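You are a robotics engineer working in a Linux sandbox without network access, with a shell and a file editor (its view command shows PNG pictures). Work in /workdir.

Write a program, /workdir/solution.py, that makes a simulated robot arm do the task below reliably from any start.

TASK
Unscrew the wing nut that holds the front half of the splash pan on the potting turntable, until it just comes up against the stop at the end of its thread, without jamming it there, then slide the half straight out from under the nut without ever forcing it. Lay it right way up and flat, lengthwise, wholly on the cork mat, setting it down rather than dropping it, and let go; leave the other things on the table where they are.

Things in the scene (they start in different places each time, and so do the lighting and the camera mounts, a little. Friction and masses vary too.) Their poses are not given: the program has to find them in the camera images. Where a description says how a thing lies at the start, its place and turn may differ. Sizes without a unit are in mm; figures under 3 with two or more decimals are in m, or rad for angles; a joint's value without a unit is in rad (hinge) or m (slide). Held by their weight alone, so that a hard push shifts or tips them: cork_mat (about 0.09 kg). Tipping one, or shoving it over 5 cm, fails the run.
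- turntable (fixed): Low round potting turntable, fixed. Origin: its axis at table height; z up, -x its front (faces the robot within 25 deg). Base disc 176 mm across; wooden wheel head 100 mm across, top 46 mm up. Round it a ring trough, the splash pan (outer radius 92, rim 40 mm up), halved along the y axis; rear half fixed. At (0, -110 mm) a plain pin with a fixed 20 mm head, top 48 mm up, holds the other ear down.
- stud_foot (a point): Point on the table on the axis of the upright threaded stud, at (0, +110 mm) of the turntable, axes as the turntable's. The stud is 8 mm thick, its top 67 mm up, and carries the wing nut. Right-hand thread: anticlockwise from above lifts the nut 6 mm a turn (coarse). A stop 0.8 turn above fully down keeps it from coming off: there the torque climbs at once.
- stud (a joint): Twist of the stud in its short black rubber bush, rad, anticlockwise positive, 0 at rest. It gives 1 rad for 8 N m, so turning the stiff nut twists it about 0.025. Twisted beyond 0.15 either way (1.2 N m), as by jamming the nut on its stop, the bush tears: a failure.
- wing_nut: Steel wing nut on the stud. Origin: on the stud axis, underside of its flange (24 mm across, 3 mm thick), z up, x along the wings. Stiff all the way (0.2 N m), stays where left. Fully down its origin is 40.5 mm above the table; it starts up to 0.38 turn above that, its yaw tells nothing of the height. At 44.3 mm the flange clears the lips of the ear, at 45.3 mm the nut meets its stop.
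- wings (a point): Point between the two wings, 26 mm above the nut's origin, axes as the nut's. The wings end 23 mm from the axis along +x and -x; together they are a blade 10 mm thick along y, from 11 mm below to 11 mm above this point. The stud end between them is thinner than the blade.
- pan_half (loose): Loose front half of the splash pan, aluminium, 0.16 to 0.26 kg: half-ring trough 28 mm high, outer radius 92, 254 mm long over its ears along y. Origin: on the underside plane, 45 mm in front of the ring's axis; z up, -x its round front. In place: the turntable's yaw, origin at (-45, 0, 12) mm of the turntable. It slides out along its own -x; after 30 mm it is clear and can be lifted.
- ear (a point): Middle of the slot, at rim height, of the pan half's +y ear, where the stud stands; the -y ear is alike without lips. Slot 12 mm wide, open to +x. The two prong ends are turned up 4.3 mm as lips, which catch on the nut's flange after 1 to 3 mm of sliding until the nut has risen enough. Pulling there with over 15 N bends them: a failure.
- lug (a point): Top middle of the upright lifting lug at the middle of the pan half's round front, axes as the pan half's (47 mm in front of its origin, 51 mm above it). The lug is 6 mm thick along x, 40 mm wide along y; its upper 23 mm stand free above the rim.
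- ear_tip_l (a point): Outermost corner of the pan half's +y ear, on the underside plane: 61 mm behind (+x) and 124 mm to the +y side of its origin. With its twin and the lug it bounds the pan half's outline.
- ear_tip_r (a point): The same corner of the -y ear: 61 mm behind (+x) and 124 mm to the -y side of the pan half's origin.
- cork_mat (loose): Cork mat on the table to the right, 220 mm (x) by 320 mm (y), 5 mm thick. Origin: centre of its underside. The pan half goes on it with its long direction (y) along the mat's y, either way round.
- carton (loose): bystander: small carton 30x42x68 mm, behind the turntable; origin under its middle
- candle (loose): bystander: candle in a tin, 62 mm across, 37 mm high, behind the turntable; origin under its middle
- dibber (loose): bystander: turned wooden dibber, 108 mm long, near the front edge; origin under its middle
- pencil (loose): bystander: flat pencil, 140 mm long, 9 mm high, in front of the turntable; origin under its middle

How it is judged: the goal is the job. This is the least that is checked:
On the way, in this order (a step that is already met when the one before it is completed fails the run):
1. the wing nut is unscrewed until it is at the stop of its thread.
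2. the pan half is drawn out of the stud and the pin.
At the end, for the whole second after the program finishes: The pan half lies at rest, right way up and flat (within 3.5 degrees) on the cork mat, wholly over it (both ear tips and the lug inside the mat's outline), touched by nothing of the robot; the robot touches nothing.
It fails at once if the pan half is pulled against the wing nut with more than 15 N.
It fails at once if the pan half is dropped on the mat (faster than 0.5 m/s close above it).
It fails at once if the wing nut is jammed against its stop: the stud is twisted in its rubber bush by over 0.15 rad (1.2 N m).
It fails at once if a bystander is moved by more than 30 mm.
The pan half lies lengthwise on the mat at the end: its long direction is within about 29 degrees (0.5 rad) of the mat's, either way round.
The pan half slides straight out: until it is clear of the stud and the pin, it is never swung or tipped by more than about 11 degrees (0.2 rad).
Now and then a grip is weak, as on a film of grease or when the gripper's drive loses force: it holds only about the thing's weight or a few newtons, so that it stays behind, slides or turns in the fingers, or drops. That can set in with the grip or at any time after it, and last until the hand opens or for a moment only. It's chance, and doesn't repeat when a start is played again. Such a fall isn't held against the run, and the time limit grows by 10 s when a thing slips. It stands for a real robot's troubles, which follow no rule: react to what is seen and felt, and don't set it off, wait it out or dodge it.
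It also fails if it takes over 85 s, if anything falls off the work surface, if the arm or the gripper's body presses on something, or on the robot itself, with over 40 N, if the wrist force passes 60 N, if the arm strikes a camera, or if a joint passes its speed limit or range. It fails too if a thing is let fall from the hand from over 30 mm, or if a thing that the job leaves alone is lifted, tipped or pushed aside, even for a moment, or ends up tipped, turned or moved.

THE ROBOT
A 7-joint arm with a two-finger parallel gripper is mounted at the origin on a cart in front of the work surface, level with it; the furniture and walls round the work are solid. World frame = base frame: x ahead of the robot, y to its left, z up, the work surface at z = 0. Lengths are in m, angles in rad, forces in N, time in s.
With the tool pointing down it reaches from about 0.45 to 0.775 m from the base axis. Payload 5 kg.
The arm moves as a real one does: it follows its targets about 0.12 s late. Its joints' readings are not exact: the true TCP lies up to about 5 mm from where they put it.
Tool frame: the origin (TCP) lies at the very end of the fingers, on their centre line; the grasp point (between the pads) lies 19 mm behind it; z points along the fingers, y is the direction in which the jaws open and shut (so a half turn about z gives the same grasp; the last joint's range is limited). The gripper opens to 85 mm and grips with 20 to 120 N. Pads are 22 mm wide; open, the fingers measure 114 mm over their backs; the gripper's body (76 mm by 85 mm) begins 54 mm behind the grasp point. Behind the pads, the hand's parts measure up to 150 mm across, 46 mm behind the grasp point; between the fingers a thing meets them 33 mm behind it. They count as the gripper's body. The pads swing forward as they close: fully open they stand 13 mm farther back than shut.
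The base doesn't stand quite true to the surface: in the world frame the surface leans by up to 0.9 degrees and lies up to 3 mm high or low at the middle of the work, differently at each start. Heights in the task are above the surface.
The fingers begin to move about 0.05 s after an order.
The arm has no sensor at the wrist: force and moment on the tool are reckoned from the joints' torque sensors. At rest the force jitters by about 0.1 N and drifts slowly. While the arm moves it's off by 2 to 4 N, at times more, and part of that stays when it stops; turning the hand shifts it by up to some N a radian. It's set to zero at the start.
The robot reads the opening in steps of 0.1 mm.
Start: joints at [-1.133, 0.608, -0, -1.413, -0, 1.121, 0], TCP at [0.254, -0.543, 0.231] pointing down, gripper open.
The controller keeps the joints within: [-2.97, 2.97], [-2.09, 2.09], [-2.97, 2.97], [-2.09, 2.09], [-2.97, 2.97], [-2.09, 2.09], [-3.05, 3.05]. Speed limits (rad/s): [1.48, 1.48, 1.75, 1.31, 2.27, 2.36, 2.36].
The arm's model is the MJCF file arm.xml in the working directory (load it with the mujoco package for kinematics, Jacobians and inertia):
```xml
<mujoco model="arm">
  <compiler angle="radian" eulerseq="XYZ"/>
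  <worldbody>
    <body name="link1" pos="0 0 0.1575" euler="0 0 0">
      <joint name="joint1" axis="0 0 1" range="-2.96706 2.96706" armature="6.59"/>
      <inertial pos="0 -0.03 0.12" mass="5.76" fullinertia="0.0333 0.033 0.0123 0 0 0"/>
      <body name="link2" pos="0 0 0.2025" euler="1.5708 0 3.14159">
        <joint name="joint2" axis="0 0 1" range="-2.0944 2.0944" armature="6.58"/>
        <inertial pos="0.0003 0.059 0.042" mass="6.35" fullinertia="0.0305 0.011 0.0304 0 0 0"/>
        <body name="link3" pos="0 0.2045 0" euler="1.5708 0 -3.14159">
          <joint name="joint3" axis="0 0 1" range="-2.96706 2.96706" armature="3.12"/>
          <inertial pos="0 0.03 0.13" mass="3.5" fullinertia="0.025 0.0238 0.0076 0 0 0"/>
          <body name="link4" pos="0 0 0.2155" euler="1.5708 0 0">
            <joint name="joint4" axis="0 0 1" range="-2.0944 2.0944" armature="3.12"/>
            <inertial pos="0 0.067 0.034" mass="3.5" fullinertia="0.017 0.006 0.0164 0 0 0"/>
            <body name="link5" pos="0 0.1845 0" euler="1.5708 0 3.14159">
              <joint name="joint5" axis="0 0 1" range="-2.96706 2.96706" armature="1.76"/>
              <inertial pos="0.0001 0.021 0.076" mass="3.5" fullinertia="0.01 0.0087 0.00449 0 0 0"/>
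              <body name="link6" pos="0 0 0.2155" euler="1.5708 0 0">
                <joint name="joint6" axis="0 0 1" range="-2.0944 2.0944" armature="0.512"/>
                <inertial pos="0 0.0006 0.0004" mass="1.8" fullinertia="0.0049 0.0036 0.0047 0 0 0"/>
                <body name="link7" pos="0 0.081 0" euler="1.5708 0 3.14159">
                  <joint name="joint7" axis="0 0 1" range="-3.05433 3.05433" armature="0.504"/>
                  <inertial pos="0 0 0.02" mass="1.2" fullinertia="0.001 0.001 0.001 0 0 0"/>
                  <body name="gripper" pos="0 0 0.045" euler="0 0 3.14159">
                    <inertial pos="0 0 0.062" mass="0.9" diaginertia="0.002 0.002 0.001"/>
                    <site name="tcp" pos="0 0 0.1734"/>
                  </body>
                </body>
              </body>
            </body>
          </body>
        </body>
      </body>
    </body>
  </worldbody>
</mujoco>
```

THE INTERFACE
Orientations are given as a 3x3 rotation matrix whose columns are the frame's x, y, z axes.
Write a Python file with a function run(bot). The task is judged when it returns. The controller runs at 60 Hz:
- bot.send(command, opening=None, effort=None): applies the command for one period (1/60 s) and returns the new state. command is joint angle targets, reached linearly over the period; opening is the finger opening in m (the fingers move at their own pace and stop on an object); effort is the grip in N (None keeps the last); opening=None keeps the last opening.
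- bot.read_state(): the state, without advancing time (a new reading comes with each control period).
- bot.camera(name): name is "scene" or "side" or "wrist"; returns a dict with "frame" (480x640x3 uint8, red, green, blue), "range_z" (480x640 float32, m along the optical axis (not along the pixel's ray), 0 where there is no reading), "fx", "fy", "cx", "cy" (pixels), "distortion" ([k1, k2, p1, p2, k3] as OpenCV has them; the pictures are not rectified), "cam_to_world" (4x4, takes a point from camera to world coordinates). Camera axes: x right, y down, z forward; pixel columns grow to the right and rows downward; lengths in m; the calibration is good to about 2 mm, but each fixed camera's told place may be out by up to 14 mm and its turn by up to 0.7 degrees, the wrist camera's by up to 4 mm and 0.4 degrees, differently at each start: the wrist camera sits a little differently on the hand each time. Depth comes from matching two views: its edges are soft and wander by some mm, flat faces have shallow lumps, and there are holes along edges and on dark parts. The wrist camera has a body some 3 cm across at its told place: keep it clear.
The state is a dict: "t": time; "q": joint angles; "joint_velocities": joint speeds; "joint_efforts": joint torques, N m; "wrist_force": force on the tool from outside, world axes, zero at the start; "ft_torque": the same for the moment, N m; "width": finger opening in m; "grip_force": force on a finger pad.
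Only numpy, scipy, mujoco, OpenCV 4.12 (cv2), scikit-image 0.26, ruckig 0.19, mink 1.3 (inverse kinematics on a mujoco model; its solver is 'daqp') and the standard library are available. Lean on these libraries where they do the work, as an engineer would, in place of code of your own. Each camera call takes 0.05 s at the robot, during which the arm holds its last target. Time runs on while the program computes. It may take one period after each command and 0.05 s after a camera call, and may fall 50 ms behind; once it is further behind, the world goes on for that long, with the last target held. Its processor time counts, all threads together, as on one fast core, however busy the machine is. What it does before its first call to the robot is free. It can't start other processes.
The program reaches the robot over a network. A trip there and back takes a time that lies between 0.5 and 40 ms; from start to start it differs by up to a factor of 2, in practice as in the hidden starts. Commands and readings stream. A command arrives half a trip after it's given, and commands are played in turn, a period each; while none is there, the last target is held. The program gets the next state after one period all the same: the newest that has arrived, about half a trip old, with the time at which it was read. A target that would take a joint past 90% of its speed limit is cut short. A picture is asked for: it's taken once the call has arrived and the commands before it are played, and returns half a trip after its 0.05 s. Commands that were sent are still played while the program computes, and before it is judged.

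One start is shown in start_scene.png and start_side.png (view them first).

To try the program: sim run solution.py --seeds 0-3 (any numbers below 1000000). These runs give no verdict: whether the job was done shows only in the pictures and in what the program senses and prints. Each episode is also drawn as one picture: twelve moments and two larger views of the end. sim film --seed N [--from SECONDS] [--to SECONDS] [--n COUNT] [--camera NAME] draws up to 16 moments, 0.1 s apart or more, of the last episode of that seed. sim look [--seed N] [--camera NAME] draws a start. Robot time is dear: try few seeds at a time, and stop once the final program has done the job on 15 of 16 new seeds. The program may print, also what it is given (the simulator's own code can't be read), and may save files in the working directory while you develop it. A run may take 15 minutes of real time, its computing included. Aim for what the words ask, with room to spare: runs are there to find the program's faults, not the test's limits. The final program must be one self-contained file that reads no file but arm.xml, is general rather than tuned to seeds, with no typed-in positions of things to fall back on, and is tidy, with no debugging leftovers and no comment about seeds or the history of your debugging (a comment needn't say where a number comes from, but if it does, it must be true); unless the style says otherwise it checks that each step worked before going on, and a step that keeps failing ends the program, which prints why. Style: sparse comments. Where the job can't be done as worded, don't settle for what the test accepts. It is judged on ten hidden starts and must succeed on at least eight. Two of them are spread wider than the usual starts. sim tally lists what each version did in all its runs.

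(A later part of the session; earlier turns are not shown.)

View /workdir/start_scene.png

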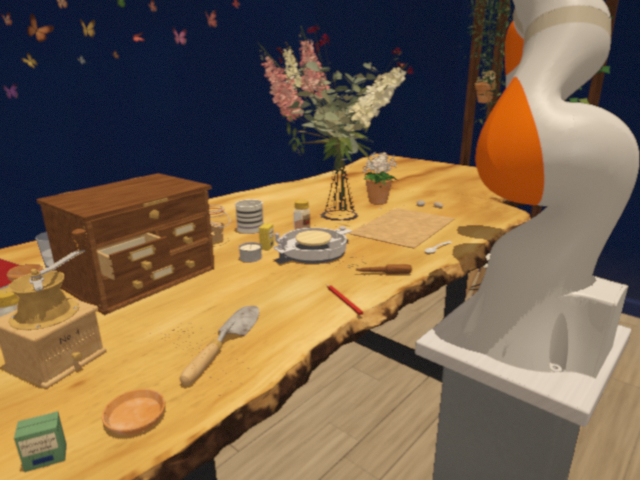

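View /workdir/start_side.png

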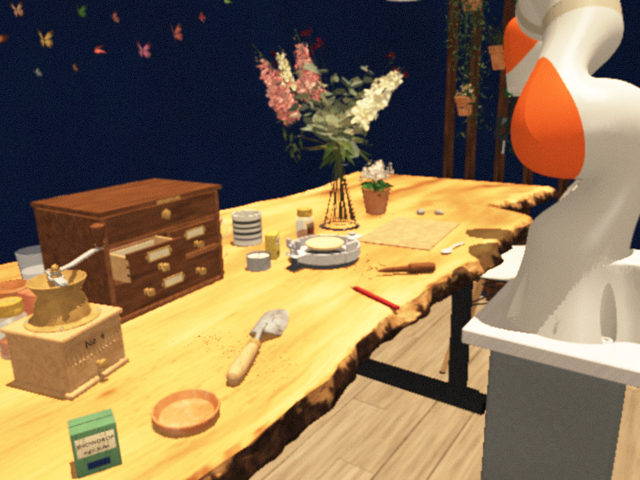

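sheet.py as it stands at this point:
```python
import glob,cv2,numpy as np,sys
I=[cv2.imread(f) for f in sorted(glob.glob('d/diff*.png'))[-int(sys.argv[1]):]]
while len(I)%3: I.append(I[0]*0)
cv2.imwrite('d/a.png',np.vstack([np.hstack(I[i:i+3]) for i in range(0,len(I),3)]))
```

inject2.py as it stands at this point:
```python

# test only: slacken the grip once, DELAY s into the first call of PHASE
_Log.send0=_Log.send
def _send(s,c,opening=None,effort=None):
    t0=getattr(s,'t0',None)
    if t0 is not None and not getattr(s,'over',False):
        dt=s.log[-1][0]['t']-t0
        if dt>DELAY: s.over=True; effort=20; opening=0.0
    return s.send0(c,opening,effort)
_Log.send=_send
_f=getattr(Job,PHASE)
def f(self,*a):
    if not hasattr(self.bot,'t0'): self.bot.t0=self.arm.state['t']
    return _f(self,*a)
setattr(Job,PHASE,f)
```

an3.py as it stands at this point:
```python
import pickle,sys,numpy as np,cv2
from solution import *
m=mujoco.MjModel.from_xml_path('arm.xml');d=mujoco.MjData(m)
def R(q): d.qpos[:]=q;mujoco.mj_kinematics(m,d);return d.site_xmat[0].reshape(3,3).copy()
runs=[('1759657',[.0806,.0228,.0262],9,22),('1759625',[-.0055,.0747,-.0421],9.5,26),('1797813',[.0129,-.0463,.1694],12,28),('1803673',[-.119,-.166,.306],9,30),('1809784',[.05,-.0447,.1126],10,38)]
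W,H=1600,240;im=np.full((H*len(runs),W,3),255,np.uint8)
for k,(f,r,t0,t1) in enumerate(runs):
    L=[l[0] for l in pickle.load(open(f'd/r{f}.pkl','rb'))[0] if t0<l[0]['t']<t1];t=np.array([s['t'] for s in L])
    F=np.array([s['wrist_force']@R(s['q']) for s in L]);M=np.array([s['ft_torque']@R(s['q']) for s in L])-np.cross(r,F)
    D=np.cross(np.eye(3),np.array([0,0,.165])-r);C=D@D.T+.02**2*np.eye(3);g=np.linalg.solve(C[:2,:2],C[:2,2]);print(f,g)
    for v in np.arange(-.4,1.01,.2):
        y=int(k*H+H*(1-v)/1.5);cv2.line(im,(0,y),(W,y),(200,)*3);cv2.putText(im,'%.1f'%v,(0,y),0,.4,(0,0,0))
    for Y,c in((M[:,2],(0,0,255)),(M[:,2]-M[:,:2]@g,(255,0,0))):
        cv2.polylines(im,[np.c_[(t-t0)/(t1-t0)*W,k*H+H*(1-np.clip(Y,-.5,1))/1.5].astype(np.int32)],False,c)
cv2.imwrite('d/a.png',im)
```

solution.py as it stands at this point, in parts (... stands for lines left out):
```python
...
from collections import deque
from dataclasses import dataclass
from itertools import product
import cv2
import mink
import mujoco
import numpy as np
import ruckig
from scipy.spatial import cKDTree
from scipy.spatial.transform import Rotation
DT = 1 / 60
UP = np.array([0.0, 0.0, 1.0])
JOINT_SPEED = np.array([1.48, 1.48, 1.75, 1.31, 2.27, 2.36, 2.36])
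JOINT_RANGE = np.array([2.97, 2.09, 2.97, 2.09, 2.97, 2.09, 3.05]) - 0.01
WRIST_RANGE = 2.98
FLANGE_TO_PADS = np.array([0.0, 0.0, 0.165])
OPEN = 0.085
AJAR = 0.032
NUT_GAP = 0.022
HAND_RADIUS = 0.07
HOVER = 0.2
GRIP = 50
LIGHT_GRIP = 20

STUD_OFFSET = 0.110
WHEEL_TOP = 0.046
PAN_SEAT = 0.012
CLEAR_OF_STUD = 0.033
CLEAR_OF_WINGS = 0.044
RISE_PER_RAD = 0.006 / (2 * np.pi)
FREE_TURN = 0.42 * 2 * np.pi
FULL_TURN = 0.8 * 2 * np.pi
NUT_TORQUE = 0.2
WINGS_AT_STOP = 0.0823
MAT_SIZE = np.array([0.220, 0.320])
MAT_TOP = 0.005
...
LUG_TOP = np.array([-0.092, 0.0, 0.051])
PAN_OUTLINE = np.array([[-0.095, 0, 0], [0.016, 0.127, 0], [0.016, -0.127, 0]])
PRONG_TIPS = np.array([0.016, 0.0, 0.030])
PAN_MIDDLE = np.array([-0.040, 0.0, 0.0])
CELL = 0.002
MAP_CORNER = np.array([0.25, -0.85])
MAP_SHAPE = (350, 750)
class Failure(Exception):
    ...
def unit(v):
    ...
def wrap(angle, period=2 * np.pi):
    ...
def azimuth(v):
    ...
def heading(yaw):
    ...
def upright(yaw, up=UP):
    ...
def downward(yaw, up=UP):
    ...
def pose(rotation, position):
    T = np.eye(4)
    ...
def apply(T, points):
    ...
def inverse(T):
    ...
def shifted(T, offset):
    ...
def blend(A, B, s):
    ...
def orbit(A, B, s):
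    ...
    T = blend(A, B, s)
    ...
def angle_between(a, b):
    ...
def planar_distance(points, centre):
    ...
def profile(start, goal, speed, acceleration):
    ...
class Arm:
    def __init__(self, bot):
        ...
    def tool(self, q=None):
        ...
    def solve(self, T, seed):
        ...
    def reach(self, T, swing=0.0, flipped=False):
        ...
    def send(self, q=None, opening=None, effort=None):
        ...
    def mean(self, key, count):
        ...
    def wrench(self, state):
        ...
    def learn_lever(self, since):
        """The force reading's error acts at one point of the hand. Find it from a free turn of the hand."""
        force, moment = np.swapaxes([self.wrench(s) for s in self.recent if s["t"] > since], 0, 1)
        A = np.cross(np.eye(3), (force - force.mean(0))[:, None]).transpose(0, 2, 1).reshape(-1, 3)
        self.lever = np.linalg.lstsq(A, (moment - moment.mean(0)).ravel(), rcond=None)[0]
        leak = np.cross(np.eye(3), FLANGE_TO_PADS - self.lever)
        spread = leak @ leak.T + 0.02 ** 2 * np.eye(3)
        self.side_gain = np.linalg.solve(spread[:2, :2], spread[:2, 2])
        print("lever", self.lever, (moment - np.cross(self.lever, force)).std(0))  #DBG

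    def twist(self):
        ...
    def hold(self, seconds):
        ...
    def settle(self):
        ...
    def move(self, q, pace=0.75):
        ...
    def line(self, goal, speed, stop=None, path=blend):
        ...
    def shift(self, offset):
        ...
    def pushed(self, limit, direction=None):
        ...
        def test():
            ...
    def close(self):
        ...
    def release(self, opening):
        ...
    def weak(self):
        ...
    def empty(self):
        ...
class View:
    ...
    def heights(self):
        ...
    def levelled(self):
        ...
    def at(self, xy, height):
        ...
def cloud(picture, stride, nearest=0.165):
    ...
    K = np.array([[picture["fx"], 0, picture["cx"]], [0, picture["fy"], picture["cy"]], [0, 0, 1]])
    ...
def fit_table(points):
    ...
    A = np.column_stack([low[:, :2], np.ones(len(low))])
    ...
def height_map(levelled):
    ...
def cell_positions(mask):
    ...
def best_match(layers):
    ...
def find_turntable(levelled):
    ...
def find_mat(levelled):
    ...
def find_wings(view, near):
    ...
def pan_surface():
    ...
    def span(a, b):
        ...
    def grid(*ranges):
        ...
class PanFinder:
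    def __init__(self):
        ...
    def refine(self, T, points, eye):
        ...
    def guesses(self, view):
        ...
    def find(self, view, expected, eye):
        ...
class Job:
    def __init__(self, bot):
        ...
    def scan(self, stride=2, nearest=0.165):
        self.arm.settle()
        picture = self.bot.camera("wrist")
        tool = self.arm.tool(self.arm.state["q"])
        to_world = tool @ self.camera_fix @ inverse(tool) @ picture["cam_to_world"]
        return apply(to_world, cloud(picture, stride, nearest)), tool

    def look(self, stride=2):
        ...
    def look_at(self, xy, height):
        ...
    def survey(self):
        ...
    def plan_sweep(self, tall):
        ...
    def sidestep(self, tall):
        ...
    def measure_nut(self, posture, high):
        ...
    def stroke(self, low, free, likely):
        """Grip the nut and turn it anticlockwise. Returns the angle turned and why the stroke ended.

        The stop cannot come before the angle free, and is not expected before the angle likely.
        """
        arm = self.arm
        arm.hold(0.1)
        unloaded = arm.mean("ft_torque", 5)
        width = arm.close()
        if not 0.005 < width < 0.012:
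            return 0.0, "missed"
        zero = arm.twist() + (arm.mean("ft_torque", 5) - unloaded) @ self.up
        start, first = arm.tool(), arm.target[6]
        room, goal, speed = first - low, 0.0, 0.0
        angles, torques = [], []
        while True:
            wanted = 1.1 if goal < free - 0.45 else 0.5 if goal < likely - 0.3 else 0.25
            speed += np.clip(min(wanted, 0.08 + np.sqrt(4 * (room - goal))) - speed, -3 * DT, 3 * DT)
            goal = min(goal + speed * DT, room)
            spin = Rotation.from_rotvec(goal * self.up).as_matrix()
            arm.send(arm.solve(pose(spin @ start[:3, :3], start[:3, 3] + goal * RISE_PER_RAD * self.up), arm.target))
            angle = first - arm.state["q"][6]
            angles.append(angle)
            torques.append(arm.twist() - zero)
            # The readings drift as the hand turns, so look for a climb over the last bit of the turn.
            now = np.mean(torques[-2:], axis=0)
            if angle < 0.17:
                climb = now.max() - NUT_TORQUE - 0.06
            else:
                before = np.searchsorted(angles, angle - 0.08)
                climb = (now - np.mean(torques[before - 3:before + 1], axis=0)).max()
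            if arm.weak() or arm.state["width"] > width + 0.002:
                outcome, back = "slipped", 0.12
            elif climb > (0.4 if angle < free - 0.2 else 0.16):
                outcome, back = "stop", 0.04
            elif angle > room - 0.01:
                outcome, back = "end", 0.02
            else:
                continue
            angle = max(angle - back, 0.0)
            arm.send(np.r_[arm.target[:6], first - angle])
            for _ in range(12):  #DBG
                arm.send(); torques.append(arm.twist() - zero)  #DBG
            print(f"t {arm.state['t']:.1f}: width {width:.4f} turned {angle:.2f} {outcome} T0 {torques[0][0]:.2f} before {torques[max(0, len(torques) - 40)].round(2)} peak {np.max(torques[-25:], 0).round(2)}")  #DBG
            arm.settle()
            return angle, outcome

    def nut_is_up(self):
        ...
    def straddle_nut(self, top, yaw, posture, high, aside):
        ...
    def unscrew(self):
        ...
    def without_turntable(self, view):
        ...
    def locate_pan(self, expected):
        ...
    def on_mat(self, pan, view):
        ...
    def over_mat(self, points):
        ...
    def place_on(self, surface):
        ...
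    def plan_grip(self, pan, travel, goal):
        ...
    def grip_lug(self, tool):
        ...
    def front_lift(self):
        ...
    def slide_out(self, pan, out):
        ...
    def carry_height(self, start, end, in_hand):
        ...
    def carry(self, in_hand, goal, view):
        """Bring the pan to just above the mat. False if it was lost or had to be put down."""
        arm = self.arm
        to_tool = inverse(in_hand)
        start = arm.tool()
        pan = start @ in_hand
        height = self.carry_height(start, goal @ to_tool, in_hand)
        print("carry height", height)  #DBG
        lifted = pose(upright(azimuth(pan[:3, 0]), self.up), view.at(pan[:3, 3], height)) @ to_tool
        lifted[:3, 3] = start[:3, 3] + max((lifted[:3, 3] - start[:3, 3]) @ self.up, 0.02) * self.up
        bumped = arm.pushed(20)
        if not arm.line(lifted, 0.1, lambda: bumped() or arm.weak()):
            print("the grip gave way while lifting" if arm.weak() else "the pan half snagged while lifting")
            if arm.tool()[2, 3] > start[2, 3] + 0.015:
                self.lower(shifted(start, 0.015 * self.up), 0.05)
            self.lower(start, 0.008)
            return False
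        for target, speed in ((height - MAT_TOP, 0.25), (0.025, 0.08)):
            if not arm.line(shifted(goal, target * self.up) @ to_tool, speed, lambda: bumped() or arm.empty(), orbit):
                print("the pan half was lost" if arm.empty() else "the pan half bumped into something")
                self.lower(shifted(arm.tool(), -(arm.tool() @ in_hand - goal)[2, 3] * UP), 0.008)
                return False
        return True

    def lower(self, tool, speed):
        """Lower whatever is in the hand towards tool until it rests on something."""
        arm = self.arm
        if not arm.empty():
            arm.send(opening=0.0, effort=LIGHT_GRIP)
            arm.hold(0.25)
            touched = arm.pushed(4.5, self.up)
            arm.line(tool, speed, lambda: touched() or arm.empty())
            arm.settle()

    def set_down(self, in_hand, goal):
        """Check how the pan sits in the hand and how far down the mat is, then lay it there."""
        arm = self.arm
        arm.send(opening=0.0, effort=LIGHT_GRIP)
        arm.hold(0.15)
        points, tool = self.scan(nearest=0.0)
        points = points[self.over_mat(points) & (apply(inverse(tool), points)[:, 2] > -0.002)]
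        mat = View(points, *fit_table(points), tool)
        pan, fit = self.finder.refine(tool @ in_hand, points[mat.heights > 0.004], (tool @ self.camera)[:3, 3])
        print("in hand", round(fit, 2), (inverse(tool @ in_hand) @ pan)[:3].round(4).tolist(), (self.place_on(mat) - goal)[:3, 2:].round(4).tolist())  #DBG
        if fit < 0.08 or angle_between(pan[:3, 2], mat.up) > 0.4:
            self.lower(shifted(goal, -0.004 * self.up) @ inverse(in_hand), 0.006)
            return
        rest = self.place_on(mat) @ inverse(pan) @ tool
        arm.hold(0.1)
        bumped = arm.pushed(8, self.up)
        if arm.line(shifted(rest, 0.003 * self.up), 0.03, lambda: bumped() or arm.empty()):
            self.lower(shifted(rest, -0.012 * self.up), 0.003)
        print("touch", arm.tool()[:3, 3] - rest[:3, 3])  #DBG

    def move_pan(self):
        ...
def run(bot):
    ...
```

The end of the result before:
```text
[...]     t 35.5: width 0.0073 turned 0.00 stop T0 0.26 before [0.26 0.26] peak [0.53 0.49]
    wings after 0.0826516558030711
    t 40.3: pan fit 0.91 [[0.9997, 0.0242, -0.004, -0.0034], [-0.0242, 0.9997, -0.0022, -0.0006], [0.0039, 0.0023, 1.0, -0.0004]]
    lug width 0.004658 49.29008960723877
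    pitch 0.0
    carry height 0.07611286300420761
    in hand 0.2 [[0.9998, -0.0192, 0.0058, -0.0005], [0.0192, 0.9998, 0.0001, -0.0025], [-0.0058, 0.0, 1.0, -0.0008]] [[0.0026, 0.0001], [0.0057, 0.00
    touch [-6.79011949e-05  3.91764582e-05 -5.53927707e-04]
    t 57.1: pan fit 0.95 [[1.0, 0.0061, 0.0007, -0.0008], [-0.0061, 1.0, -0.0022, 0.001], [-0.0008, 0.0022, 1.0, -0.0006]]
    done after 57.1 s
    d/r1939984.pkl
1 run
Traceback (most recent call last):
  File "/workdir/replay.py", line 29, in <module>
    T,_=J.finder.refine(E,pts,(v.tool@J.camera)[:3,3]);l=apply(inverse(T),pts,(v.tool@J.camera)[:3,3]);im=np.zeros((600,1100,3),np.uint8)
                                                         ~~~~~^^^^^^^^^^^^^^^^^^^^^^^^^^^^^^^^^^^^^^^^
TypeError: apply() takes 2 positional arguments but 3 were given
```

```bash
cd /workdir; python - <<'E'
import pickle
log,_=pickle.load(open('d/r1939984.pkl','rb'));print([round(l[0]['grip_force']) for l in log if 44<l[0]['t']<55][::30])
exec(open('ed.py').read())
rep("LIGHT_GRIP = 20\n","")
rep("""            arm.send(opening=0.0, effort=LIGHT_GRIP)
            arm.hold(0.25)
""","""            arm.settle()
""")
rep("""        arm.send(opening=0.0, effort=LIGHT_GRIP)
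        arm.hold(0.15)
""","")
rep("start[2, 3] + 0.015:\n                self.lower(shifted(start, 0.015 * self.up), 0.05)\n            self.lower(start, 0.008)","start[2, 3] + 0.02:\n                self.lower(shifted(start, 0.02 * self.up), 0.05)\n            self.lower(start, 0.006)")
rep("[2, 3] * UP), 0.008)","[2, 3] * UP), 0.006)")
save()
E
sed -i "s/s.over=True; effort=20; opening=0.0/s.over=True; opening=s.log[-1][0]['width']+.001/" inject2.py
inj(){ (cat solution.py wrap_tail.py; echo "PHASE='$2';DELAY=$3"; cat inject2.py) > devi.py; sim run devi.py --seeds $1 | grep -v "drawn\|lever" | cut -c1-150; }
inj 22 stroke 2.0; inj 23 carry 0.45; inj 24 slide_out 2.6; python sheet.py 3
```

View /workdir/d/a.png

```text
[49, 49, 49, 49, 49, 49, 49, 49, 49, 49, 49, 49, 49, 49, 49, 49, 49, 49, 49, 49, 50, 0]
seed 22: ran (54.88 s, 0.38 s of it while the program computed)
  peaks (forces smoothed over 0.04 s; joint_speed as a share of its limit): {'wrist_N': 10.44, 'joint_speed': 0.85}
  printed:
    sweep [0.519 0.058] (0.0, False) -2.98 2.98 [0. 0. 0.]
    nut: wing tops 78.7 mm up, views differ by [ 1.1 -2.3 -0.2] mm -0.006139488948138094
    t 11.7: width 0.0079 turned 0.00 stop T0 0.05 before [0.05 0.06] peak [0.15 1.1 ]
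    t 17.4: width 0.0075 turned 3.17 end T0 -0.21 before [-0.94  1.07] peak [-0.94  1.16]
    t 23.5: width 0.0079 turned 0.00 stop T0 0.04 before [0.04 0.02] peak [0.2 0.8]
    t 27.5: width 0.0075 turned 0.70 stop T0 -0.15 before [0.09 0.13] peak [0.19 0.41]
    t 29.3: width 0.0079 turned 0.01 stop T0 0.14 before [0.14 0.15] peak [0.41 0.55]
    wings after 0.08255580343136106
    t 32.4: pan fit 0.88 [[1.0, -0.0008, -0.0034, 0.0003], [0.0008, 1.0, 0.0008, 0.0002], [0.0034, -0.0008, 1.0, -0.0003]]
    lug width 0.004658 49.20016586780548
    pitch 0.08799835643501094
    carry height 0.07651707190275192
    in hand 0.27 [[0.9999, -0.0094, 0.0044, -0.0008], [0.0094, 1.0, 0.0009, -0.0044], [-0.0044, -0.0009, 1.0, -0.0021]] [[0.0045, -0.0], [0.0042, -0.0
    touch [-8.13035768e-05 -5.10393127e-06 -7.65596677e-04]
    t 49.9: pan fit 0.95 [[0.9999, -0.0118, -0.001, 0.0005], [0.0118, 0.9999, -0.0025, -0.0006], [0.001, 0.0025, 1.0, -0.0005]]
    done after 49.9 s
    d/r1951999.pkl
1 run
seed 23: ran (65.42 s, 0.25 s of it while the program computed)
  peaks (forces smoothed over 0.04 s; joint_speed as a share of its limit): {'wrist_N': 10.33, 'joint_speed': 0.85}
  printed:
    sweep [0.57  0.108] (0.0, False) -2.98 2.98 [-0. -0.  0.]
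    nut: wing tops 78.3 mm up, views differ by [ 0.2 -2.3  0. ] mm 0.014406660991355125
    t 16.5: width 0.0071 turned 3.76 end T0 0.01 before [-0.85  0.54] peak [-0.85  0.53]
    t 26.8: width 0.0071 turned 1.11 stop T0 0.23 before [0.03 0.45] peak [0.17 0.73]
    t 28.6: width 0.0074 turned 0.01 stop T0 0.12 before [0.12 0.13] peak [0.44 0.53]
    wings after 0.08278062144154182
    t 31.9: pan fit 0.92 [[0.9999, 0.0161, -0.0042, -0.0016], [-0.0161, 0.9999, -0.0005, -0.0009], [0.0042, 0.0006, 1.0, -0.0]]
    lug width 0.004521 49.296205043792725
    pitch 0.06060711493534622
    carry height 0.07633392918109894
    the grip gave way while lifting
    t 47.8: pan fit 0.98 [[0.973, 0.0162, -0.2303, -0.003], [-0.0172, 0.9998, -0.0027, -0.0014], [0.2302, 0.0066, 0.9731, -0.0072]]
    lug width 0.004521 49.57838416099548
    carry height 0.07633392918109894
    in hand 0.33 [[0.9999, 0.0056, 0.0134, -0.001], [-0.0056, 1.0, -0.0012, 0.0002], [-0.0135, 0.0012, 0.9999, -0.0011]] [[-0.0027, 0.0001], [0.0021, 
    touch [-5.37477472e-05  2.15481407e-05 -6.03864759e-04]
    t 60.5: pan fit 0.96 [[0.9999, -0.0029, 0.0124, -0.0022], [0.0029, 1.0, -0.0036, 0.0], [-0.0124, 0.0037, 0.9999, -0.002]]
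    done after 60.5 s
    d/r1959941.pkl
1 run
seed 24: ran (48.52 s, 0.41 s of it while the program computed)
  peaks (forces smoothed over 0.04 s; joint_speed as a share of its limit): {'wrist_N': 7.92, 'joint_speed': 0.85}
  printed:
    sweep [0.605 0.11 ] (0.0, False) -2.98 2.98 [-0. -0.  0.]
    nut: wing tops 79.8 mm up, views differ by [5.5 8.2 0.4] mm -0.015890701205806934
    t 15.2: width 0.0079 turned 2.77 stop T0 0.06 before [-0.38  0.5 ] peak [-0.11  0.76]
    t 16.9: width 0.0079 turned 0.02 stop T0 0.12 before [0.12 0.13] peak [0.53 0.53]
    wings after 0.08284494532775899
    t 20.7: pan fit 0.93 [[1.0, 0.0001, -0.0044, -0.0022], [-0.0002, 1.0, -0.0016, -0.0007], [0.0044, 0.0016, 1.0, -0.0002]]
    lug width 0.004795 49.338374733924866
    pitch 0.0
    the grip gave way while sliding
    t 29.8: pan fit 1.00 [[1.0, 0.0048, -0.0024, -0.0024], [-0.0048, 1.0, -0.0014, 0.0014], [0.0024, 0.0014, 1.0, -0.0001]]
    lug width 0.004795 49.69040930271149
    pitch 0.0
    carry height 0.06637015271186829
    in hand 0.18 [[1.0, 0.0007, 0.0059, 0.0001], [-0.0007, 1.0, -0.0027, -0.0005], [-0.0059, 0.0027, 1.0, -0.0012]] [[0.0031, 0.0001], [0.0054, 0.0001
    touch [-7.80641342e-05 -2.87044802e-05 -6.76656765e-04]
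    t 43.7: pan fit 0.93 [[0.9999, -0.0152, 0.0038, 0.0009], [0.0152, 0.9999, -0.0072, -0.0002], [-0.0037, 0.0073, 1.0, -0.0006]]
    done after 43.7 s
    d/r1966618.pkl
1 run
```

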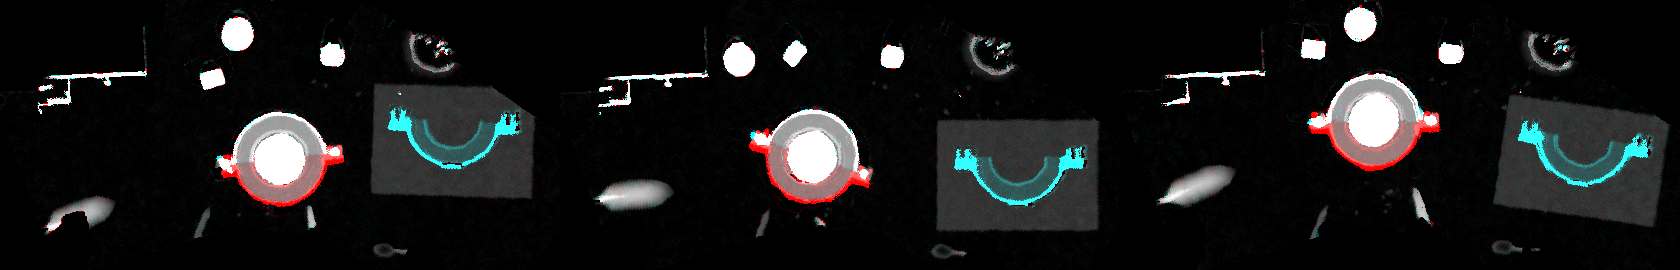

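```bash
cd /workdir; cat > an3.py <<'E'
import pickle,sys,glob,numpy as np,cv2
from solution import *
m=mujoco.MjModel.from_xml_path('arm.xml');d=mujoco.MjData(m)
def R(q): d.qpos[:]=q;mujoco.mj_kinematics(m,d);return d.site_xmat[0].reshape(3,3).copy()
runs=['1951999','1959941','1886203','1879543','1803673']
W,H=1600,240;im=np.full((H*len(runs),W,3),255,np.uint8)
for k,f in enumerate(runs):
    log,pics=pickle.load(open(f'd/r{f}.pkl','rb'));ta,tb,t1=[pics[i][1]['t'] for i in (6,7,8)]
    def FM(a,b):
        L=[l[0] for l in log if a<l[0]['t']<b];return np.array([s['t'] for s in L]),np.array([s['wrist_force']@R(s['q']) for s in L]),np.array([s['ft_torque']@R(s['q']) for s in L])
    _,F,M=FM(ta,tb);r=np.linalg.lstsq(np.cross(np.eye(3),(F-F.mean(0))[:,None]).transpose(0,2,1).reshape(-1,3),(M-M.mean(0)).ravel(),rcond=None)[0]
    t0=tb+1.5;t,F,M=FM(t0,t1);raw=M[:,2].copy();M-=np.cross(r,F)
    D=np.cross(np.eye(3),np.array([0,0,.165])-r);g=[np.linalg.solve(C[:2,:2],C[:2,2]) for C in [D@D.T+s*s*np.eye(3) for s in (.02,.08)]];print(f,r,g)
    for v in np.arange(-.4,1.01,.2):
        y=int(k*H+H*(1-v)/1.5);cv2.line(im,(0,y),(W,y),(200,)*3);cv2.putText(im,'%.1f'%v,(0,y),0,.4,(0,0,0))
    for Y,c in((M[:,2],(0,0,255)),(M[:,2]-M[:,:2]@g[0],(255,0,0)),(M[:,2]-M[:,:2]@g[1],(0,160,0))):
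        cv2.polylines(im,[np.c_[(t-t0)/(t1-t0)*W,k*H+H*(1-np.clip(Y,-.5,1))/1.5].astype(np.int32)],False,c)
cv2.imwrite('d/a.png',im)
E
python an3.py
```

View /workdir/d/a.png

```text
1951999 [ 0.11956719 -0.13270162  0.11105273] [array([ 1.9485571 , -2.16260566]), array([ 0.69281526, -0.76892086])]
1959941 [ 0.01286711 -0.17334008 -0.02496034] [array([ 0.06699313, -0.90250247]), array([ 0.05753192, -0.77504517])]
1886203 [-0.09351192  0.10647929  0.21429564] [array([ 1.62884519, -1.85471849]), array([ 0.52204965, -0.59444271])]
1879543 [ 0.06186874 -0.17543962 -0.22141214] [array([ 0.15968297, -0.45280898]), array([ 0.15353005, -0.4353613 ])]
1803673 [-0.1191107  -0.16631191  0.30628894] [array([0.82646882, 1.15398202]), array([0.63836827, 0.89134095])]
```

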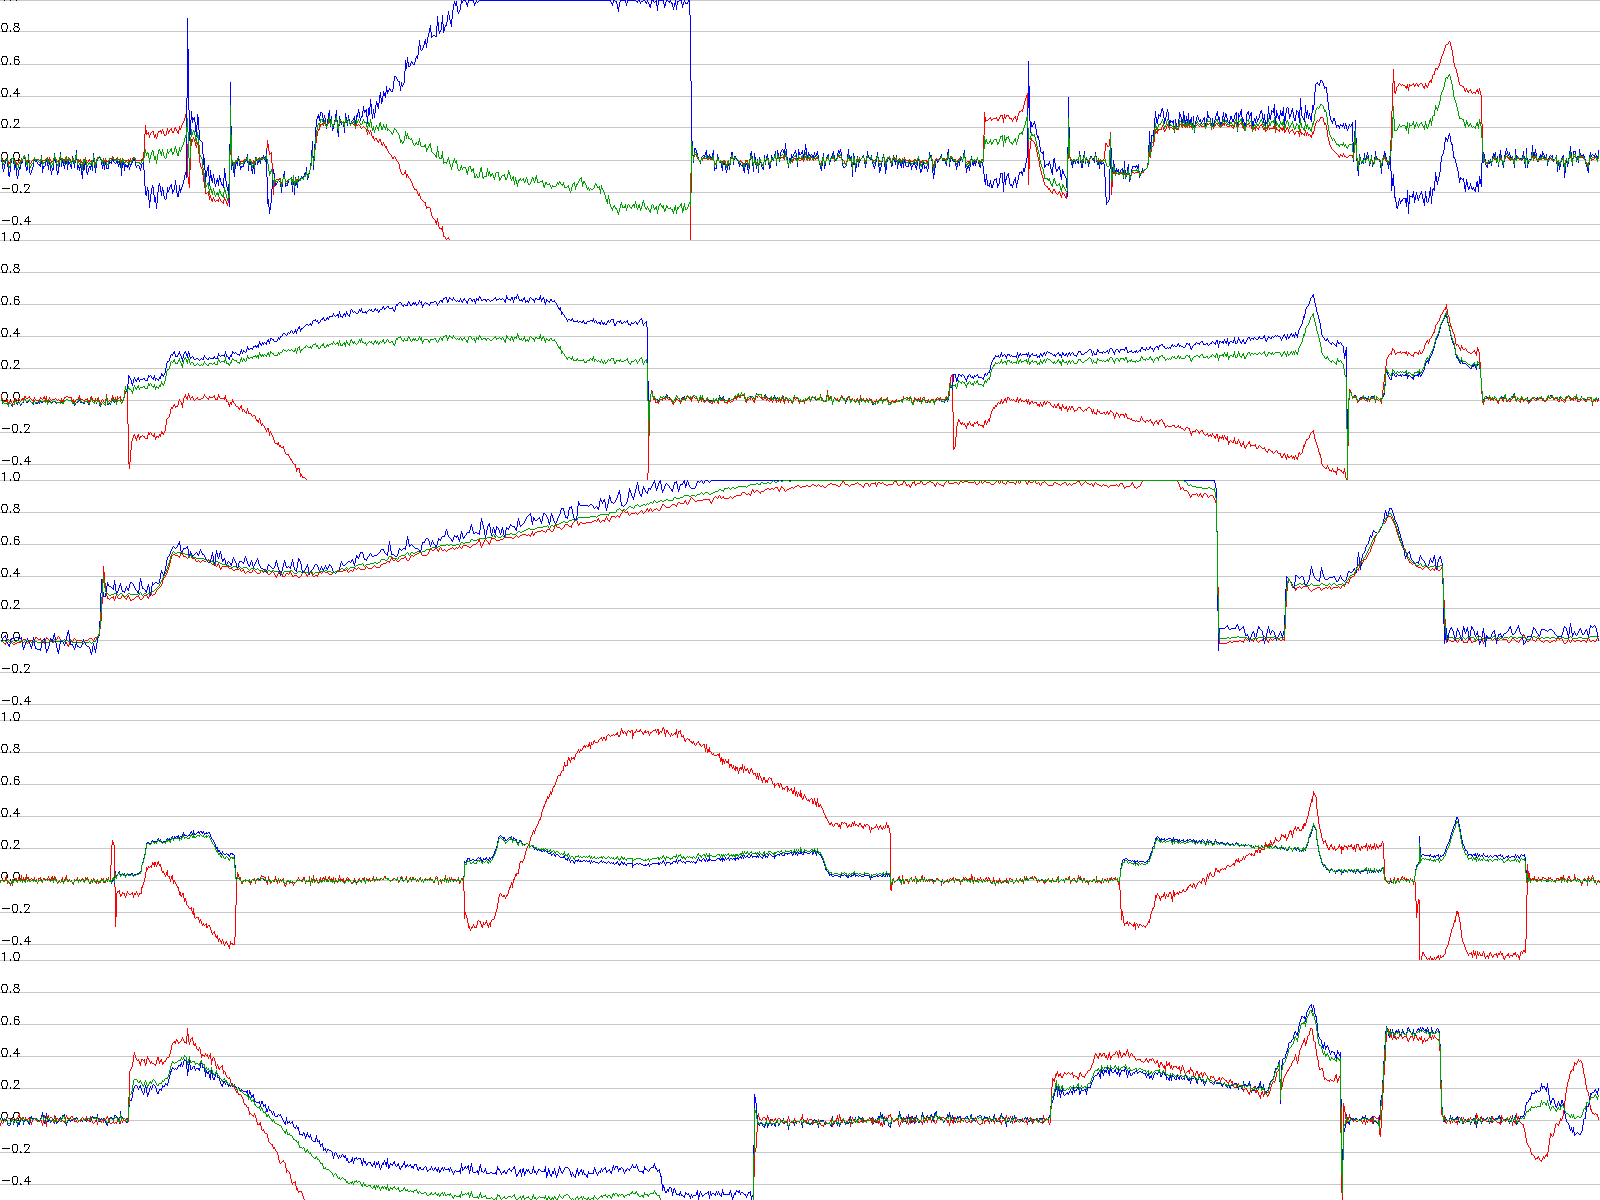

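```bash
cd /workdir; python - <<'E'
exec(open('ed.py').read())
rep("0.02 ** 2 * np.eye(3)","0.08 ** 2 * np.eye(3)")
rep("now = np.mean(torques[-2:], axis=0)","now = np.median(torques[-3:], axis=0)")
rep("np.mean(torques[before - 3:before + 1], axis=0)","np.median(torques[before - 3:before + 1], axis=0)")
save()
E
inj(){ (cat solution.py wrap_tail.py; echo "PHASE='$2';DELAY=$3"; cat inject2.py) > devi.py; sim run devi.py --seeds $1 | grep -v "drawn\|lever" | cut -c1-150; }
inj 22 stroke 2.4; cp solution.py sol_dbg.py; grep -v '#DBG' sol_dbg.py > solution.py; cat solution.py | sed -n '/^# -* the job/,$p'
```

```text
seed 22: ran (60.51 s, 0.12 s of it while the program computed)
  peaks (forces smoothed over 0.04 s; joint_speed as a share of its limit): {'wrist_N': 7.97, 'joint_speed': 0.85}
  printed:
    sweep [0.519 0.058] (0.0, False) -2.98 2.98 [0. 0. 0.]
    nut: wing tops 78.7 mm up, views differ by [ 1.  -2.2  0. ] mm 0.00950244426537239
    t 12.9: width 0.0075 turned 1.40 slipped T0 0.11 before [0.68 0.46] peak [0.64 0.46]
    the grip on the nut slipped; gripping again
    t 17.5: width 0.0079 turned 1.77 end T0 -0.18 before [-0.68 -0.14] peak [-0.76 -0.16]
    t 25.9: width 0.0075 turned 0.73 stop T0 0.02 before [0.47 0.26] peak [0.69 0.53]
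    t 27.8: width 0.0075 turned 0.02 stop T0 0.14 before [0.14 0.11] peak [0.46 0.53]
    wings after 0.08238361837556185
    t 31.0: pan fit 0.89 [[1.0, -0.0065, -0.0032, 0.0], [0.0065, 1.0, 0.0003, -0.0002], [0.0032, -0.0003, 1.0, -0.0003]]
    lug width 0.004658 49.17438983917236
    pitch 0.09269138369185721
    the grip gave way while sliding
    t 39.3: pan fit 0.89 [[1.0, -0.0031, -0.0023, -0.0008], [0.0031, 1.0, 0.0003, -0.0002], [0.0023, -0.0003, 1.0, -0.0001]]
    lug width 0.004658 49.28187310695648
    pitch 0.09269138369185721
    carry height 0.07647427576780319
    in hand 0.27 [[0.9999, 0.0097, 0.0034, -0.0009], [-0.0097, 1.0, 0.0022, -0.0037], [-0.0034, -0.0022, 1.0, -0.0019]] [[0.0041, -0.0], [0.0044, -0.0
    touch [-7.39507707e-05  4.98440351e-06 -7.76486955e-04]
    t 55.6: pan fit 0.95 [[1.0, -0.0033, -0.002, 0.0004], [0.0033, 1.0, -0.0018, 0.0005], [0.002, 0.0018, 1.0, -0.0004]]
    done after 55.6 s
    d/r1978705.pkl
1 run
# ---------------------------------------------------------------- the job

class Job:
    def __init__(self, bot):
        self.finder = PanFinder()
        self.bot = bot
        self.arm = Arm(bot)
        self.camera = inverse(self.arm.tool()) @ bot.camera("wrist")["cam_to_world"]
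        self.camera_fix = np.eye(4)

    def scan(self, stride=2, nearest=0.165):
        self.arm.settle()
        picture = self.bot.camera("wrist")
        tool = self.arm.tool(self.arm.state["q"])
        to_world = tool @ self.camera_fix @ inverse(tool) @ picture["cam_to_world"]
        return apply(to_world, cloud(picture, stride, nearest)), tool

    def look(self, stride=2):
        points, tool = self.scan(stride)
        return View(points, *fit_table(points), tool)

    def look_at(self, xy, height):
        """Look from the robot's side of xy, which keeps the hand away from tall things behind it."""
        bearing, distance = azimuth(xy), np.linalg.norm(xy[:2])
        eye = heading(bearing) * np.clip(distance - 0.05, 0.56, 0.58) + height * UP
        axis = unit(heading(bearing) * (distance - 0.02) - eye)
        right = heading(bearing - np.pi / 2)
        camera = pose(np.column_stack([right, np.cross(axis, right), axis]), eye)
        self.arm.send(opening=OPEN)
        self.arm.move(self.arm.reach(camera @ inverse(self.camera)))
        return self.look()

    def survey(self):
        self.surroundings = np.vstack([apply(p["cam_to_world"], cloud(p, 2))
                                       for p in map(self.bot.camera, ("scene", "side"))])
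        seen = np.vstack([self.look_at(0.62 * heading(bearing), 0.49).levelled for bearing in (-0.6, -0.15, 0.3)])
        turntable = find_turntable(seen)
        if turntable is None:
            seen = np.vstack([seen, self.look_at(0.62 * heading(0.65), 0.49).levelled])
            turntable = find_turntable(seen)
        if turntable is None:
            raise Failure("the turntable and its nut were not found")
        for _ in range(3):
            self.mat_centre, self.mat_yaw, whole = find_mat(seen)
            if whole:
                break
            seen = np.vstack([seen, self.look_at(self.mat_centre, 0.55).levelled])
        else:
            raise Failure("the cork mat's outline was not found")
        self.axis, self.stud = turntable
        self.yaw = azimuth(self.stud - self.axis) - np.pi / 2

        heights = height_map(seen)
        tall = np.column_stack([cell_positions(heights > 0.008), heights[heights > 0.008]])
        self.surroundings = np.vstack([self.surroundings, tall])
        local = apply(inverse(pose(upright(self.yaw), [*self.axis, 0])), tall)
        radius = np.linalg.norm(local[:, :2], axis=1)
        pan = (local[:, 0] < -0.025) & (radius > 0.055) & (radius < 0.11)
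        self.obstacles = tall[~pan & (tall[:, 2] < 0.1)]

    # ---- the nut

    def plan_sweep(self, tall):
        """An arm posture, and a range of its last joint, in which the wrist camera has room to circle the nut."""
        tree = cKDTree(tall)
        angles = np.linspace(-WRIST_RANGE, WRIST_RANGE, 75)
        options = []
        for posture in [(0.0, False), (0.4, False), (-0.4, False), (0.4, True), (-0.4, True)]:
            q = self.arm.reach(pose(downward(azimuth(self.stud)), [*self.stud, 0.065]), *posture)
            if q is not None:
                eyes = np.array([(self.arm.tool(np.r_[q[:6], a]) @ self.camera)[:3, 3] for a in angles])
                options.append((posture, tree.query(eyes, k=[3])[0][:, 0]))
        for room in (0.045, 0.035, 0.025):
            for posture, clearance in options:
                runs = np.flatnonzero(np.diff(np.r_[0, clearance > room, 0])).reshape(-1, 2)
                for first, last in runs:
                    if angles[last - 1] - angles[first] > np.pi + 0.3:
                        return posture, angles[first], angles[last - 1]
        raise Failure("there is no room to turn the hand over the nut")

    def sidestep(self, tall):
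        """Offset from the stud at which the hand can rise, sink and turn well clear of tall things."""
        if len(tall) < 10:
            return np.zeros(3)
        away = np.append(self.stud - tall[np.argsort(planar_distance(tall, self.stud))[:10], :2].mean(0), 0.0)
        return unit(away) * np.clip(HAND_RADIUS + 0.025 - np.linalg.norm(away), 0.0, 0.04)

    def measure_nut(self, posture, high):
        """Two views half a turn of the hand apart cancel the camera's mounting error, and reveal it."""
        arm = self.arm
        q = arm.reach(pose(downward(azimuth(self.stud)), [*self.stud, HOVER]), *posture)
        if q is None:
            raise Failure("the nut is out of reach")
        arm.send(opening=NUT_GAP)
        arm.move(np.r_[q[:6], high - np.pi], pace=0.85)
        first, since = self.look(stride=1), arm.state["t"]
        arm.move(np.r_[q[:6], high], pace=0.85)
        second = self.look(stride=1)
        arm.learn_lever(since)
        wings = [find_wings(view, self.stud) for view in (first, second)]
        if None in wings:
            raise Failure("the nut's wings were not found")
        (top_a, yaw_a), (top_b, yaw_b) = wings
        top, self.up = (top_a + top_b) / 2, unit(first.up + second.up)
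        turn = Rotation.from_rotvec(np.cross(second.up, self.up)).as_matrix()
        self.camera_fix = inverse(second.tool) @ pose(turn, top - turn @ top_b) @ second.tool
        height = (top_b - second.origin) @ second.up
        self.turntable = pose(upright(self.yaw, self.up), top - height * self.up)
        self.turntable[:3, 3] -= STUD_OFFSET * self.turntable[:3, 1]
        return top, yaw_b + wrap(yaw_a - yaw_b, np.pi) / 2, height

    def stroke(self, low, free, likely):
        """Grip the nut and turn it anticlockwise. Returns the angle turned and why the stroke ended.

        The stop cannot come before the angle free, and is not expected before the angle likely.
        """
        arm = self.arm
        arm.hold(0.1)
        unloaded = arm.mean("ft_torque", 5)
        width = arm.close()
        if not 0.005 < width < 0.012:
            return 0.0, "missed"
        zero = arm.twist() + (arm.mean("ft_torque", 5) - unloaded) @ self.up
        start, first = arm.tool(), arm.target[6]
        room, goal, speed = first - low, 0.0, 0.0
        angles, torques = [], []
        while True:
            wanted = 1.1 if goal < free - 0.45 else 0.5 if goal < likely - 0.3 else 0.25
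            speed += np.clip(min(wanted, 0.08 + np.sqrt(4 * (room - goal))) - speed, -3 * DT, 3 * DT)
            goal = min(goal + speed * DT, room)
            spin = Rotation.from_rotvec(goal * self.up).as_matrix()
            arm.send(arm.solve(pose(spin @ start[:3, :3], start[:3, 3] + goal * RISE_PER_RAD * self.up), arm.target))
            angle = first - arm.state["q"][6]
            angles.append(angle)
            torques.append(arm.twist() - zero)
            # The readings drift as the hand turns, so look for a climb over the last bit of the turn.
            now = np.median(torques[-3:], axis=0)
            if angle < 0.17:
                climb = now.max() - NUT_TORQUE - 0.06
            else:
                before = np.searchsorted(angles, angle - 0.08)
                climb = (now - np.median(torques[before - 3:before + 1], axis=0)).max()
            if arm.weak() or arm.state["width"] > width + 0.002:
                outcome, back = "slipped", 0.12
            elif climb > (0.4 if angle < free - 0.2 else 0.16):
                outcome, back = "stop", 0.04
            elif angle > room - 0.01:
                outcome, back = "end", 0.02
            else:
                continue
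            angle = max(angle - back, 0.0)
            arm.send(np.r_[arm.target[:6], first - angle])
            arm.settle()
            return angle, outcome

    def nut_is_up(self):
        view = self.look(stride=1)
        wings = find_wings(view, self.stud)
        return wings is not None and (wings[0] - view.origin) @ view.up > WINGS_AT_STOP - 0.0007

    def straddle_nut(self, top, yaw, posture, high, aside):
        arm = self.arm
        q = arm.reach(pose(downward(yaw, self.up), top + 0.014 * self.up + aside), *posture)
        if q is None:
            raise Failure("the nut is out of reach")
        q[6] = high - (high - q[6]) % np.pi
        arm.shift(aside)
        arm.move(q, pace=0.85)
        arm.shift(-aside)
        arm.settle()
        if not arm.line(shifted(arm.tool(), -0.03 * self.up), 0.08, arm.pushed(15)):
            raise Failure("the fingers hit something on the way down to the nut")
        arm.settle()

    def unscrew(self):
        arm = self.arm
        tall = self.surroundings[(planar_distance(self.surroundings, self.stud) < 0.2) & (self.surroundings[:, 2] > 0.1)]
        posture, low, high = self.plan_sweep(tall)
        aside = self.sidestep(tall)
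        top, yaw, height = self.measure_nut(posture, high)
        likely = (WINGS_AT_STOP - height) / RISE_PER_RAD
        turned, in_place, previous = 0.0, False, None
        for _ in range(10):
            if not in_place:
                self.straddle_nut(top + turned * RISE_PER_RAD * self.up, yaw + turned, posture, high, aside)
            angle, outcome = self.stroke(low, FREE_TURN - turned, likely - turned)
            arm.release(NUT_GAP)
            if outcome in ("slipped", "missed"):
                print(f"the grip on the nut {outcome}; gripping again")
            turned += angle
            if turned > FULL_TURN + 0.6:
                break
            # The stop counts only when a fresh grip meets it again straight away.
            confirmed = outcome == previous == "stop" and angle < 0.1
            in_place = not confirmed and arm.target[6] - low > (0.1 if outcome == "stop" else 0.25)
            if not in_place:
                arm.shift(0.03 * self.up)
            if confirmed:
                for offset in (aside, (HOVER - arm.tool()[2, 3]) * self.up, -aside):
                    arm.shift(offset)
                if self.nut_is_up():
                    return
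            previous = outcome
        raise Failure("the nut did not come to its stop")

    # ---- the pan half

    def without_turntable(self, view):
        x, y, z = apply(inverse(self.turntable), view.points).T
        radius = np.hypot(x, y)
        fixed = (((radius < 0.054) | ((x > -0.002) & (radius < 0.097))) & (z < 0.052)
                 | (radius < 0.092) & (z < 0.0145)
                 | (np.hypot(x, y - STUD_OFFSET) < 0.028) & (z > 0.043) & (z < 0.088)
                 | (np.hypot(x, y + STUD_OFFSET) < 0.014) & (z > 0.042) & (z < 0.052))
        return View(view.points[~fixed], view.origin, view.up, view.tool)

    def locate_pan(self, expected):
        for height in (0.36, 0.52):
            view = self.look_at(apply(expected, PAN_MIDDLE), height)
            pan, fit = self.finder.find(self.without_turntable(view), expected, (view.tool @ self.camera)[:3, 3])
            if fit > 0.6:
                return pan, view
        raise Failure("the pan half was not found right way up")

    def on_mat(self, pan, view):
        height = (apply(pan, PAN_MIDDLE) - view.origin) @ view.up
        return (self.over_mat(apply(pan, PAN_OUTLINE)).all() and abs(height - MAT_TOP) < 0.004
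                and angle_between(pan[:3, 2], view.up) < 0.04
                and abs(wrap(azimuth(pan[:3, 0]) - self.mat_yaw, np.pi)) < 0.3)

    def over_mat(self, points):
        local = (points[:, :2] - self.mat_centre) @ upright(self.mat_yaw)[:2, :2]
        return np.all(np.abs(local) < MAT_SIZE / 2 - 0.012, axis=1)

    def place_on(self, surface):
        """The pan's pose in the middle of the mat, lug towards the robot; surface is the mat's top."""
        bearing = azimuth(self.mat_centre)
        axes = upright(bearing + wrap(self.mat_yaw - bearing, np.pi), surface.up)
        return pose(axes, surface.at(self.mat_centre, 0.0) - axes @ PAN_MIDDLE)

    def plan_grip(self, pan, travel, goal):
        """A tool pose on the lug from which the rest is in reach, and the pan's pose in the hand."""
        lug = apply(pan, LUG_TOP)
        for up, lean, side in product((pan[:3, 2], self.up), (0.0, 0.25, -0.25, 0.5, -0.5), (1, -1)):
            axes = upright(azimuth(pan[:3, 0]), up)
            hand = downward(side * np.pi / 2) @ Rotation.from_rotvec([0, lean, 0]).as_matrix()
            grasp = pose(hand, LUG_TOP - (0.018 - 0.008 * abs(lean)) * UP)
            tool = pose(axes, lug - axes @ LUG_TOP) @ grasp
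            drawn = shifted(tool, -travel * axes[:, 0])
            joints = [self.arm.reach(T) for T in (tool, drawn, shifted(drawn, 0.06 * up), goal @ grasp)]
            if all(q is not None and abs(q[6]) < 2.9 and q[3] > -2.07 for q in joints) \
                    and abs(joints[0][6] - joints[-1][6]) < 2.3:
                return tool, inverse(grasp)
        raise Failure("the lug is out of reach")

    def grip_lug(self, tool):
        arm = self.arm
        arm.send(opening=AJAR)
        arm.move(arm.reach(shifted(tool, 0.06 * self.up)))
        arm.line(shifted(tool, -0.025 * tool[:3, 2]), 0.15)
        arm.settle()
        if not arm.line(tool, 0.04, arm.pushed(12)):
            return False
        arm.settle()
        width = arm.close()
        return 0.002 < width < 0.012 and not arm.weak()

    def front_lift(self):
        """Pitch that takes the pan's front over anything lying in the way of the slide."""
        x, y, _ = apply(inverse(self.turntable), self.obstacles).T
        z = self.obstacles[:, 2]
        swept = (np.hypot(x + CLEAR_OF_STUD, y) < 0.097) & (np.hypot(x, y) > 0.1) & (x < -0.05)
        ahead = swept & (z > PAN_SEAT - 0.0015)
        if ahead.sum() < 4:
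            return 0.0
        pitch = (z[ahead] + 0.003 - PAN_SEAT) / (PRONG_TIPS[0] - CLEAR_OF_STUD - x[ahead])
        return min(np.percentile(pitch, 90), 0.11)

    def slide_out(self, pan, out):
        """Draw the pan out, creeping while the lips could catch on the flange; out is how far it has come already."""
        arm = self.arm
        axes = upright(azimuth(pan[:3, 0]), self.up)
        tips = apply(pan, PRONG_TIPS)
        level = shifted(arm.tool(), -tips)
        pitched = pose(Rotation.from_rotvec(self.front_lift() * axes[:, 1]).as_matrix(), [0, 0, 0]) @ level
        caught = arm.pushed(7, axes[:, 0])
        for hand, distance, rise, speed in ((level, 0.006, 0.0, 0.0035), (pitched, 0.012, 0.0, 0.025),
                                            (pitched, CLEAR_OF_STUD, 0.0, 0.025), (pitched, CLEAR_OF_WINGS, 0.009, 0.05)):
            target = shifted(hand, tips + axes @ [out - distance, 0.0, rise])
            if distance > out and not arm.line(target, speed, lambda: caught() or arm.weak()):
                print("the pan half caught" if caught() else "the grip gave way while sliding")
                return False
        return True

    def carry_height(self, start, end, in_hand):
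        """Height of the pan's underside that clears everything on the way between two tool poses."""
        highest = MAT_TOP
        for s in np.linspace(0, 1, 30):
            pan = orbit(start, end, s) @ in_hand
            x, y, _ = apply(inverse(pose(upright(azimuth(pan[:3, 0])), pan[:3, 3])), self.obstacles).T
            body = (np.hypot(x, y) < 0.107) & (x < 0.012)
            ears = (np.abs(y) < 0.14) & (np.abs(x + 0.003) < 0.031)
            highest = max(highest, self.obstacles[body, 2].max(initial=0), self.obstacles[ears, 2].max(initial=0) - 0.02)
        return highest + 0.018

    def carry(self, in_hand, goal, view):
        """Bring the pan to just above the mat. False if it was lost or had to be put down."""
        arm = self.arm
        to_tool = inverse(in_hand)
        start = arm.tool()
        pan = start @ in_hand
        height = self.carry_height(start, goal @ to_tool, in_hand)
        lifted = pose(upright(azimuth(pan[:3, 0]), self.up), view.at(pan[:3, 3], height)) @ to_tool
        lifted[:3, 3] = start[:3, 3] + max((lifted[:3, 3] - start[:3, 3]) @ self.up, 0.02) * self.up
        bumped = arm.pushed(20)
        if not arm.line(lifted, 0.1, lambda: bumped() or arm.weak()):
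            print("the grip gave way while lifting" if arm.weak() else "the pan half snagged while lifting")
            if arm.tool()[2, 3] > start[2, 3] + 0.02:
                self.lower(shifted(start, 0.02 * self.up), 0.05)
            self.lower(start, 0.006)
            return False
        for target, speed in ((height - MAT_TOP, 0.25), (0.025, 0.08)):
            if not arm.line(shifted(goal, target * self.up) @ to_tool, speed, lambda: bumped() or arm.empty(), orbit):
                print("the pan half was lost" if arm.empty() else "the pan half bumped into something")
                self.lower(shifted(arm.tool(), -(arm.tool() @ in_hand - goal)[2, 3] * UP), 0.006)
                return False
        return True

    def lower(self, tool, speed):
        """Lower whatever is in the hand towards tool until it rests on something."""
        arm = self.arm
        if not arm.empty():
            arm.settle()
            touched = arm.pushed(4.5, self.up)
            arm.line(tool, speed, lambda: touched() or arm.empty())
            arm.settle()

    def set_down(self, in_hand, goal):
        """Check how the pan sits in the hand and how far down the mat is, then lay it there."""
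        arm = self.arm
        points, tool = self.scan(nearest=0.0)
        points = points[self.over_mat(points) & (apply(inverse(tool), points)[:, 2] > -0.002)]
        mat = View(points, *fit_table(points), tool)
        pan, fit = self.finder.refine(tool @ in_hand, points[mat.heights > 0.004], (tool @ self.camera)[:3, 3])
        if fit < 0.08 or angle_between(pan[:3, 2], mat.up) > 0.4:
            self.lower(shifted(goal, -0.004 * self.up) @ inverse(in_hand), 0.006)
            return
        rest = self.place_on(mat) @ inverse(pan) @ tool
        arm.hold(0.1)
        bumped = arm.pushed(8, self.up)
        if arm.line(shifted(rest, 0.003 * self.up), 0.03, lambda: bumped() or arm.empty()):
            self.lower(shifted(rest, -0.012 * self.up), 0.003)

    def move_pan(self):
        arm = self.arm
        pan, view = self.locate_pan(shifted(self.turntable, PAN_SEAT * self.up))
        if planar_distance(pan[:3, 3], self.turntable[:3, 3]) > 0.015:
            raise Failure("the pan half is not in its place on the turntable")
        self.turntable = pose(upright(azimuth(pan[:3, 0]), self.up), pan[:3, 3] - PAN_SEAT * self.up)
        for _ in range(5):
            x, y, z = apply(inverse(self.turntable), pan[:3, 3])
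            travel = max(CLEAR_OF_WINGS + x, 0.0) if x < 0.01 and abs(y) < 0.012 and z < 0.026 else 0.0
            if angle_between(pan[:3, 2], view.up) < 0.025:
                pan = pose(upright(azimuth(pan[:3, 0]), self.up), pan[:3, 3])
            goal = shifted(self.place_on(view), MAT_TOP * self.up)
            tool, in_hand = self.plan_grip(pan, travel, goal)
            if self.grip_lug(tool) and (not travel or self.slide_out(pan, -x)) and self.carry(in_hand, goal, view):
                self.set_down(in_hand, goal)
            expected = arm.tool() @ in_hand
            arm.release(AJAR)
            arm.shift(0.06 * UP)
            pan, view = self.locate_pan(expected)
            if self.on_mat(pan, view):
                return
        raise Failure("the pan half could not be laid on the mat")


def run(bot):
    job = Job(bot)
    try:
        job.survey()
        job.unscrew()
        job.move_pan()
        print(f"done after {job.arm.state['t']:.1f} s")
    except Failure as reason:
        print(f"gave up: {reason}")
```

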